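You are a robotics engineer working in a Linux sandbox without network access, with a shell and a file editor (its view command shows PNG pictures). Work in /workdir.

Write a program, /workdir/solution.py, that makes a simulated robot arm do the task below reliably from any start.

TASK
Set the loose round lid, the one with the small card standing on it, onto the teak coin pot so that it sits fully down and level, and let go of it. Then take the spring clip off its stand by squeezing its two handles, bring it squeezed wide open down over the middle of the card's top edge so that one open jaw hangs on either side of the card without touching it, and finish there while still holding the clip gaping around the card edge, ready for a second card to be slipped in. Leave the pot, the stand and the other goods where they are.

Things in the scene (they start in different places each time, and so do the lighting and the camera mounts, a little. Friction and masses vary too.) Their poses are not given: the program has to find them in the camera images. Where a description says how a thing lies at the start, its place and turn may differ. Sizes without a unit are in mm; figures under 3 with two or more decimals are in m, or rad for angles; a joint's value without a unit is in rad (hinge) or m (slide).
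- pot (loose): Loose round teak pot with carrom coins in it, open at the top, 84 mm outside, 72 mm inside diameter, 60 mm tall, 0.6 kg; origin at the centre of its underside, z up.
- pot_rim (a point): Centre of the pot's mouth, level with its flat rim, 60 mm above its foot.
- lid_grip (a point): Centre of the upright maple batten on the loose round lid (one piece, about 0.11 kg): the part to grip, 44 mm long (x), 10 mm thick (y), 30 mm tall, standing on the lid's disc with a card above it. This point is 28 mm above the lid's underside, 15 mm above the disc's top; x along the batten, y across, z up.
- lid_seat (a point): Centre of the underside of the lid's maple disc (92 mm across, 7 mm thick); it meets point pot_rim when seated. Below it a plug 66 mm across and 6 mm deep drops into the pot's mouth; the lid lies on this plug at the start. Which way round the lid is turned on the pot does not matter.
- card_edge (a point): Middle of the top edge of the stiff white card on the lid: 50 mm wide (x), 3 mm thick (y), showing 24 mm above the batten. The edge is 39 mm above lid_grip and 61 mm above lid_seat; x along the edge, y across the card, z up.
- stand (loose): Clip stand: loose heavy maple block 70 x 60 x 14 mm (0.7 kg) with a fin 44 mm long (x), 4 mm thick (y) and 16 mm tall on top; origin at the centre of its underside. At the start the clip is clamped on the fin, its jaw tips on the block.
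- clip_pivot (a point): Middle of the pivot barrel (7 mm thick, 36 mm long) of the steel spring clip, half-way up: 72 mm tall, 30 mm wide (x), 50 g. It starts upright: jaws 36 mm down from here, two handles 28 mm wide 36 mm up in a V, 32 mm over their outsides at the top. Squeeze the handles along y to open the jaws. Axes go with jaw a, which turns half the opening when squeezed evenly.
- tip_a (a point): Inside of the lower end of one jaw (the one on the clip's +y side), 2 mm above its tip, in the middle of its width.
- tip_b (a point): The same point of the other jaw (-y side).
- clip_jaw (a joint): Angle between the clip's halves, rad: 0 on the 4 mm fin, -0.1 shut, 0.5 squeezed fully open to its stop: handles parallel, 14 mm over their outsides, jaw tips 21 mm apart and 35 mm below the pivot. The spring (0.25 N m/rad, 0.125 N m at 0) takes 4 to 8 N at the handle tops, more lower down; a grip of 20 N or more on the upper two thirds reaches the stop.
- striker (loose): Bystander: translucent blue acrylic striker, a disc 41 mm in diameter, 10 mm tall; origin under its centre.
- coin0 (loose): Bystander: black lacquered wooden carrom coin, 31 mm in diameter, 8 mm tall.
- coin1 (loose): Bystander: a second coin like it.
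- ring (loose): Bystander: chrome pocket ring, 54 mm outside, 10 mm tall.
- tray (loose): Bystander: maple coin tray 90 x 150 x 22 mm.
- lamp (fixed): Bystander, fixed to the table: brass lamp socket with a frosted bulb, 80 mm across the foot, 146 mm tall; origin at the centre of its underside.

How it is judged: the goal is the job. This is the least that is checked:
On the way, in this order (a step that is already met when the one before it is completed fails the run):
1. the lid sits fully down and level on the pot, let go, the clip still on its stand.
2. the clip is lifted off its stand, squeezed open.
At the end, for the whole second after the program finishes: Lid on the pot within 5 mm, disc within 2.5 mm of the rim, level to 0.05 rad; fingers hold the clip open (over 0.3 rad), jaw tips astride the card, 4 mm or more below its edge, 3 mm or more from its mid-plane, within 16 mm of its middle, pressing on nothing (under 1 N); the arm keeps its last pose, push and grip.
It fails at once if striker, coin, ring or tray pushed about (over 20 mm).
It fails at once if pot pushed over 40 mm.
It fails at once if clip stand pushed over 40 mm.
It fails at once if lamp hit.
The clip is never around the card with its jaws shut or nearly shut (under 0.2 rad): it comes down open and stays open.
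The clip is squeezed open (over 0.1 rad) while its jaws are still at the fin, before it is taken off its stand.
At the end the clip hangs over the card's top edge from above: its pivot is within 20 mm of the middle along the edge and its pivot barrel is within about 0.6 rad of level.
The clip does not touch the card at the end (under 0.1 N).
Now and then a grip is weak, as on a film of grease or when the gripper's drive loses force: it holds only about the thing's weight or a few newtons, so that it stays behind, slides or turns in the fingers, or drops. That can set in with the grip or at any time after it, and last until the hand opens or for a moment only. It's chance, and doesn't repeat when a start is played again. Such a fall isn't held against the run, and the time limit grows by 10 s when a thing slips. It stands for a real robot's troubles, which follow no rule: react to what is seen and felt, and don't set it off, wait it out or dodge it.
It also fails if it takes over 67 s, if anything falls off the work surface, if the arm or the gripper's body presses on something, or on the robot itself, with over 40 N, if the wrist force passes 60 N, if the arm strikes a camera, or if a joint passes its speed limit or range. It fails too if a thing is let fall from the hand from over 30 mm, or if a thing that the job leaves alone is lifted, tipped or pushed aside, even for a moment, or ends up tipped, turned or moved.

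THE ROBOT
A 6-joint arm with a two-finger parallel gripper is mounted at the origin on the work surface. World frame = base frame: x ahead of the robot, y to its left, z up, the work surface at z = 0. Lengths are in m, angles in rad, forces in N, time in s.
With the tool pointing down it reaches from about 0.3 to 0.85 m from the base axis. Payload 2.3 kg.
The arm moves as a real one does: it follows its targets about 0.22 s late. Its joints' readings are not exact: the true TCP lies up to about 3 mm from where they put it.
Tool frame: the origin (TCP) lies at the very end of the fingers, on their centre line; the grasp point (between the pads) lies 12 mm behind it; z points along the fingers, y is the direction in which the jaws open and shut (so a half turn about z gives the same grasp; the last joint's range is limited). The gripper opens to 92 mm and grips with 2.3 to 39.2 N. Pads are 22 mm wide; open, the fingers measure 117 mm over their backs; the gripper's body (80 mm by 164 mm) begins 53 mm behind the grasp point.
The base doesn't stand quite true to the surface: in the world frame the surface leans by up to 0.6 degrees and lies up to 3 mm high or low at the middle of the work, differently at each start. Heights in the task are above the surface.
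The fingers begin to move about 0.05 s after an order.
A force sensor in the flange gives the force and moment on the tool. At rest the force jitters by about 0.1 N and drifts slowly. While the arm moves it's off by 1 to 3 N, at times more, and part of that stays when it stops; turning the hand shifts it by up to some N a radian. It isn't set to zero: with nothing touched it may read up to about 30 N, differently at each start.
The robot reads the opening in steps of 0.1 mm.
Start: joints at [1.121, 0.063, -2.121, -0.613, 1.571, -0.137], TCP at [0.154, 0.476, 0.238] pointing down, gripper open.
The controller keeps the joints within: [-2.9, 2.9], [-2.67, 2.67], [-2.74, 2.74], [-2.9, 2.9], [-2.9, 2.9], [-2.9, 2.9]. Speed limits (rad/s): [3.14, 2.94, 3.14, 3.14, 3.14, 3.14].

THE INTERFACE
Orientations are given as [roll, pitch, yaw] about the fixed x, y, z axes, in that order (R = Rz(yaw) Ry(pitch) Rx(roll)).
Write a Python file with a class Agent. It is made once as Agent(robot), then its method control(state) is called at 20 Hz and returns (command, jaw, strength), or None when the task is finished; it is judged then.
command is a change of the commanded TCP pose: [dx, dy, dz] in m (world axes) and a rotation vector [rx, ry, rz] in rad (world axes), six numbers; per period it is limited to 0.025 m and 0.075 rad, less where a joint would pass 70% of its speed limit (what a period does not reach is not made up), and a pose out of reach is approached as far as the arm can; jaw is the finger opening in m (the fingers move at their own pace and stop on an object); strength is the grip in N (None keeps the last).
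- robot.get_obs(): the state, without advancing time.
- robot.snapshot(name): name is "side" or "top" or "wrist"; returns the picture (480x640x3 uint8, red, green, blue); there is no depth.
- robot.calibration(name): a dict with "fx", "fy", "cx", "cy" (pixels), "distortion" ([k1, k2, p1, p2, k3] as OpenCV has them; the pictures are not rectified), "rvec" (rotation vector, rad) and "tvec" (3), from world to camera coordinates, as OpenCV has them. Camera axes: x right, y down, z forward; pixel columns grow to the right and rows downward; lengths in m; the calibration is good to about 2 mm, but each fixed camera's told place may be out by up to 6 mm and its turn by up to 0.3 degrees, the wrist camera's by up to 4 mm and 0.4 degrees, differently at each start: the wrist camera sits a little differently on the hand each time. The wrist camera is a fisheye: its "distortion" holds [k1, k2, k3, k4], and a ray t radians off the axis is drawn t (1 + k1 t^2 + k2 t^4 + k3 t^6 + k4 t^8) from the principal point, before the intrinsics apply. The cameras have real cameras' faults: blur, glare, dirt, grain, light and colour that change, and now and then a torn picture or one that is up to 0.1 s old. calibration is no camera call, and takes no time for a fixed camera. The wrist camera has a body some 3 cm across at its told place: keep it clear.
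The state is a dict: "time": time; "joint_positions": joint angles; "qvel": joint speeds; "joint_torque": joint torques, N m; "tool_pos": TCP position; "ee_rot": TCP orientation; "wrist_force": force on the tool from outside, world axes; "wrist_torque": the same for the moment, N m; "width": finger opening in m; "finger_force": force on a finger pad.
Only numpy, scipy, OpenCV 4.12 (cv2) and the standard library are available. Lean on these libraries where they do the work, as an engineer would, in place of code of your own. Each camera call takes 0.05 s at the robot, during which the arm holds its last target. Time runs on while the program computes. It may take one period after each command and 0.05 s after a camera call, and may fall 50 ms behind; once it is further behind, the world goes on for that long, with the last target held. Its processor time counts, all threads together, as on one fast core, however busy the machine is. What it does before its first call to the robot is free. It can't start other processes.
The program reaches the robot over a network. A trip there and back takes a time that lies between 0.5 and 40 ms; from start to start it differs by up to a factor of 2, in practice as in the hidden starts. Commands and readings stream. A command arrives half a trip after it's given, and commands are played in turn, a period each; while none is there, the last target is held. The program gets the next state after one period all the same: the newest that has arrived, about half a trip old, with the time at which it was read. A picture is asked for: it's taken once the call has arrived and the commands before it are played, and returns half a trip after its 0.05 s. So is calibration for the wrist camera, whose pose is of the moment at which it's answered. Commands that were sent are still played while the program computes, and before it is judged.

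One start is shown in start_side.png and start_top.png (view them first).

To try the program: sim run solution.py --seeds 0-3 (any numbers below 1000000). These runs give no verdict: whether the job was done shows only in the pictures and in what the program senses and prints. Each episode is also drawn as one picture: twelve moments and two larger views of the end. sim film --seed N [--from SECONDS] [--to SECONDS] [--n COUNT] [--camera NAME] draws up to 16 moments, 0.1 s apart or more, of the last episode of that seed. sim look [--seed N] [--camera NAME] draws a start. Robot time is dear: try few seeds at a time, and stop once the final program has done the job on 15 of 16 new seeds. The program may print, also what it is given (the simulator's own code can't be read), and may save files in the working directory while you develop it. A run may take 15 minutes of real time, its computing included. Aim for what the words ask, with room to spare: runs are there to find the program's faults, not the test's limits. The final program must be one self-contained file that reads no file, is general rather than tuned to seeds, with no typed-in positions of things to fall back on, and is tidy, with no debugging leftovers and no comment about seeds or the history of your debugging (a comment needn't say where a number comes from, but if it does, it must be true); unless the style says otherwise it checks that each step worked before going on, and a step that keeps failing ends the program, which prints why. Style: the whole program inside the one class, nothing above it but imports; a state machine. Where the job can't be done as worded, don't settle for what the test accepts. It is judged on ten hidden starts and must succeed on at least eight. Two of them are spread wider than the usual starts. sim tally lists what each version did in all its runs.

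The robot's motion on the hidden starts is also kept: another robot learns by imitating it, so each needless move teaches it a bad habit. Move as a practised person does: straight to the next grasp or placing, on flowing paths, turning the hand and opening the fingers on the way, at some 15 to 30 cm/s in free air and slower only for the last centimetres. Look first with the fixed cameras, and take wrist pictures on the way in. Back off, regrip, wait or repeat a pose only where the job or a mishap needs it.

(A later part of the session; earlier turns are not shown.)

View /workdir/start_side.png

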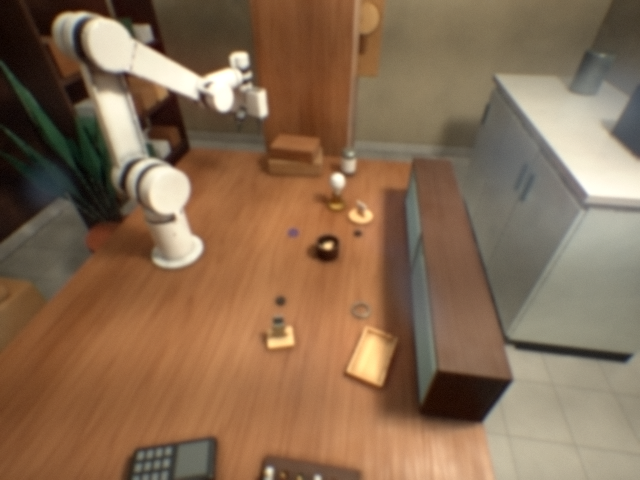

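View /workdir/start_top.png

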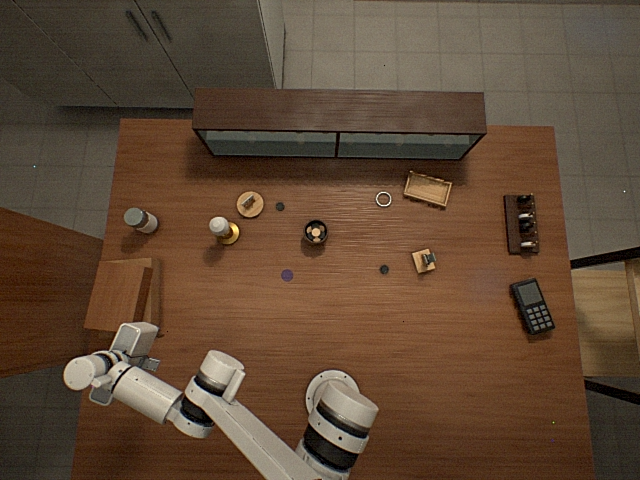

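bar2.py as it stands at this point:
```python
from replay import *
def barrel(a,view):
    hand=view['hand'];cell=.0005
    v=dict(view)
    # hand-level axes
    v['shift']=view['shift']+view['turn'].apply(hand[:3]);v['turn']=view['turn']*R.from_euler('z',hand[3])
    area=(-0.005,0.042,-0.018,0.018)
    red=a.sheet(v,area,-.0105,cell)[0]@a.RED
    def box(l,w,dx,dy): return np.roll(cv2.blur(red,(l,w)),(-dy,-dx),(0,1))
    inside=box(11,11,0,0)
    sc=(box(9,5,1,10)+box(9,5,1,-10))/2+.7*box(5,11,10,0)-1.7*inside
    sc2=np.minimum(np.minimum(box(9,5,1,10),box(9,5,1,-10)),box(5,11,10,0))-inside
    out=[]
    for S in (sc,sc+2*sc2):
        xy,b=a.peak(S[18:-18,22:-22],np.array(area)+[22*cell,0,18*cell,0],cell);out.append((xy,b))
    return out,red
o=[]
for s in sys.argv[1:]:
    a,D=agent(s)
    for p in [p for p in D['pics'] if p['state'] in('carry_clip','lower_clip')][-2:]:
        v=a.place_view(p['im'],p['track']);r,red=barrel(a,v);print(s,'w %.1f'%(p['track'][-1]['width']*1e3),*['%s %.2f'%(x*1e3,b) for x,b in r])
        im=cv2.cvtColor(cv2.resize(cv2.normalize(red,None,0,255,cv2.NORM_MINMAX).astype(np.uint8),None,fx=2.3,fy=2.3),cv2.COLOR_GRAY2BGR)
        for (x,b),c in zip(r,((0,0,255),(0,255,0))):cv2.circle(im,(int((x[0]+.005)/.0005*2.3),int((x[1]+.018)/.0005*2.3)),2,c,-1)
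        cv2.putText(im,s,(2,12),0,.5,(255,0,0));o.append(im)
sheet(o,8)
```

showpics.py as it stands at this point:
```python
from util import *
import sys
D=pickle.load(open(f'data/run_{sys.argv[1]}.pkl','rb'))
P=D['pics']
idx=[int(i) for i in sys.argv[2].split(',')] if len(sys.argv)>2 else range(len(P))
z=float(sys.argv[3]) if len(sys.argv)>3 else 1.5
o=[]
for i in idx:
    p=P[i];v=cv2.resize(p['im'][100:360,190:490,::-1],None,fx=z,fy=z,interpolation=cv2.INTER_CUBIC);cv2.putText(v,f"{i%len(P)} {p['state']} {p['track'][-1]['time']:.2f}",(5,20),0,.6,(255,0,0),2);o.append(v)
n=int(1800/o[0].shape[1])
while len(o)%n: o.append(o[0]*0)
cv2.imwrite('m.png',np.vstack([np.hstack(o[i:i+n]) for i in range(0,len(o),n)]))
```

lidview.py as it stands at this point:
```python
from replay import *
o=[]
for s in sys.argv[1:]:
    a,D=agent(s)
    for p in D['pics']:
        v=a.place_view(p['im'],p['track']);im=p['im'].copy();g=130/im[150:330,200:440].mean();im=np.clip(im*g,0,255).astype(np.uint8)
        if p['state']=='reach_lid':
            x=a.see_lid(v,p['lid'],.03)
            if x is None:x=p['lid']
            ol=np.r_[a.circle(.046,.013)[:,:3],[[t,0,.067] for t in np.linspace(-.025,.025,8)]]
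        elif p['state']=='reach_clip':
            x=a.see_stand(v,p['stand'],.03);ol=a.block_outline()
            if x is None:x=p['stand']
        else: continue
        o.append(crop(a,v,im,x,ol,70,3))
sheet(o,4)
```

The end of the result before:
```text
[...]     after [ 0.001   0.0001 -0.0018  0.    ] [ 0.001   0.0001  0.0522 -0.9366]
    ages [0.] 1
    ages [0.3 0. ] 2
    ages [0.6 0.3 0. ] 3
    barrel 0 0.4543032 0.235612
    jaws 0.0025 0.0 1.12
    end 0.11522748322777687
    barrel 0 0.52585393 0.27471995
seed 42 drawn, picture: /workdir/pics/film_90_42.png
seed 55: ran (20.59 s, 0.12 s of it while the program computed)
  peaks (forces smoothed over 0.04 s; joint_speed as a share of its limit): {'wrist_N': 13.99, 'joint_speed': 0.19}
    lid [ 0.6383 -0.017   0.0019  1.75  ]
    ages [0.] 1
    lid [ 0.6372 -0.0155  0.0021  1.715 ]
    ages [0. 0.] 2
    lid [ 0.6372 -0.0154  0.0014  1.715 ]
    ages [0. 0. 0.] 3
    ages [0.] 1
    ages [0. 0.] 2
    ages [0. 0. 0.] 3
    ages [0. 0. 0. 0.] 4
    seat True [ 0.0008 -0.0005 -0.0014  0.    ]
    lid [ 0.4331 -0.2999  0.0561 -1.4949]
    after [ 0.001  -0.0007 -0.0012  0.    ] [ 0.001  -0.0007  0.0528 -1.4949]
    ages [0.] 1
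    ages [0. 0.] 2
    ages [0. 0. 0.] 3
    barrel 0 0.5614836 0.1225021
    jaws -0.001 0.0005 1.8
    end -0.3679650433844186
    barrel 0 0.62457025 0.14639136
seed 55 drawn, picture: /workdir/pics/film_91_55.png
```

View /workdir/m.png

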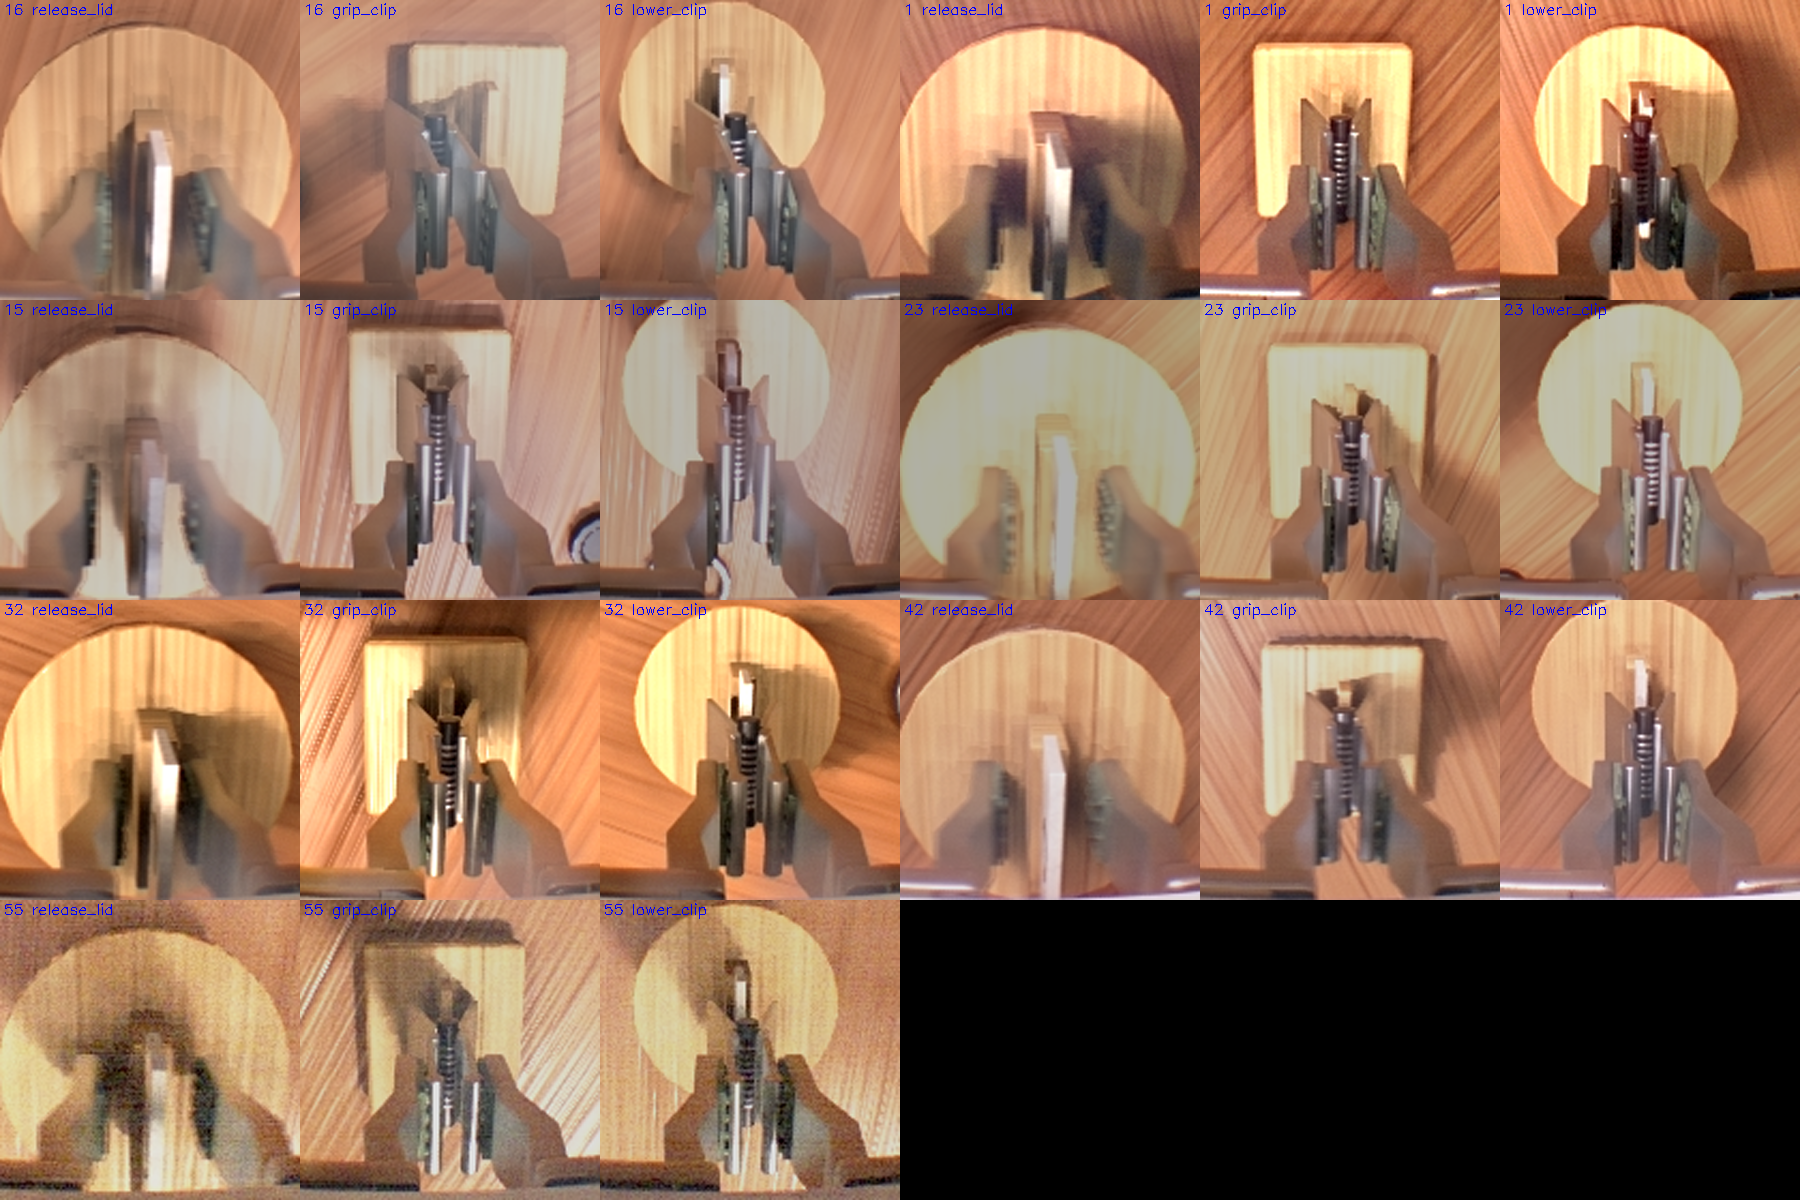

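```bash
cd /workdir; grep "maple\|held\|pot" data/out_23.txt | sed -n 4,30p; grep -A12 "reach_clip" data/out_15.txt;  grep -A12 "reach_clip" data/out_1.txt; python3 lidview.py 15 1 >/dev/null; cp m.png p.png; python3 bar2.py 1 15 16 23 32 42 55; cp m.png q.png; python3 showpics.py 23 3,4,5,6 1.5; python3 -c "
import cv2,numpy as np
a,b=cv2.imread('m.png'),cv2.imread('q.png');cv2.imwrite('m.png',np.vstack([a[:,:1728],b]))"
```

View /workdir/p.png

View /workdir/m.png

```text
       maple 1 [0.6259 0.0591 0.0792 0.    ] 0.6 1.0
    held [-0.     -0.     -0.0244] 1.0
    pot [ 0.7    -0.0317  0.0051 -0.    ] 0.58 0.58
       maple 1 [ 0.6398  0.0414  0.0808 -0.    ] 0.6 1.0
    held [ 0.0001 -0.     -0.0242] 1.0
    pot [ 0.6987 -0.0302  0.0059 -0.    ] 0.64 0.68
       maple 1 [0.6506 0.0277 0.0815 0.    ] 0.6 0.98
    held [ 0.     -0.0001 -0.0243] 0.98
    pot [ 0.7022 -0.0341  0.0065 -0.    ] 0.7 0.73
       maple 1 [0.6636 0.0117 0.084  0.    ] 0.57 0.98
    held [-0.0001 -0.0001 -0.0244] 0.98
    pot [ 0.6987 -0.0302  0.0053 -0.    ] 0.74 0.81
       maple 1 [ 0.6998 -0.0301  0.0593 -0.    ] 0.51 1.0
       maple 1 [ 0.4063 -0.2309  0.0025  1.9329] 0.65 0.61
       maple 2 [ 0.4067 -0.231   0.0031  1.9427] 0.6 0.58
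       maple 1 [ 0.4132 -0.2285  0.0089  1.9287] 0.72 0.86
       maple 1 [ 0.413  -0.2288  0.0086  1.9361] 0.74 0.78
      9.04 -> reach_clip w=0.0231 f=0.0
       maple 1 [0.5759 0.18   0.007  1.7839] 0.95 0.75
       maple 2 [0.5778 0.1806 0.0086 1.786 ] 0.9 0.75
    ages [0.] 1
       maple 1 [ 0.5778  0.1788 -0.0009  1.7845] 0.87 0.93
    ages [0. 0.] 2
       maple 1 [ 0.577   0.1803 -0.0037  1.7811] 0.83 0.88
    ages [1.  0.6 0.3] 3
      11.58 -> grip_clip w=0.0561 f=0.0
      12.08 -> carry_clip w=0.0134 f=35.0
    barrel 0 0.79946744 0.15074143
    jaws 0.009 0.0005 1.3
      13.49 -> lower_clip w=0.0134 f=35.0
      9.90 -> reach_clip w=0.0231 f=0.0
       maple 1 [0.592  0.0989 0.0008 2.2628] 0.67 0.75
    ages [0.] 1
       maple 1 [ 0.5939  0.0978 -0.0034  2.2504] 0.83 0.74
       maple 2 [0.5925 0.099  0.0017 2.2477] 0.77 0.82
    ages [0. 0.] 2
       maple 1 [ 0.594   0.0981 -0.004   2.2537] 0.81 0.65
       maple 2 [0.5931 0.0989 0.0006 2.2543] 0.75 0.68
    ages [0.5 0.  0. ] 3
      12.68 -> grip_clip w=0.0561 f=0.0
      13.18 -> carry_clip w=0.0134 f=34.9
    barrel -1 0.6606399 0.37587473
    jaws -0.0095 -0.002 0.85
1 w 13.4 [11.   0.5] 0.91 [ 6.5 -2. ] 1.51
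1 w 13.4 [16.5 -1. ] 0.82 [15.  -0.5] 1.55
15 w 13.4 [25.   0.5] 1.18 [25.   0.5] 2.42
15 w 13.4 [24.5  0.5] 0.87 [24.5  0. ] 1.76
16 w 14.6 [16.  4.] 1.19 [16.5  4. ] 2.44
16 w 14.6 [16.5  4. ] 1.57 [16.  4.] 3.29
23 w 13.4 [15.5  0. ] 0.95 [15.5  0. ] 2.04
23 w 13.4 [15.5  0. ] 1.01 [15.  0.] 2.09
32 w 13.5 [16.  -0.5] 1.52 [14.5 -0.5] 2.78
32 w 13.5 [13.5 -0.5] 1.29 [14.5 -0.5] 2.55
42 w 13.4 [19.  0.] 1.12 [18.5  0. ] 2.09
42 w 13.4 [18.5  0. ] 0.97 [18.5  0. ] 2.06
55 w 13.4 [15.   0.5] 1.65 [15.   0.5] 3.34
55 w 13.4 [14.5  0.5] 1.39 [14.5  0.5] 2.89
```

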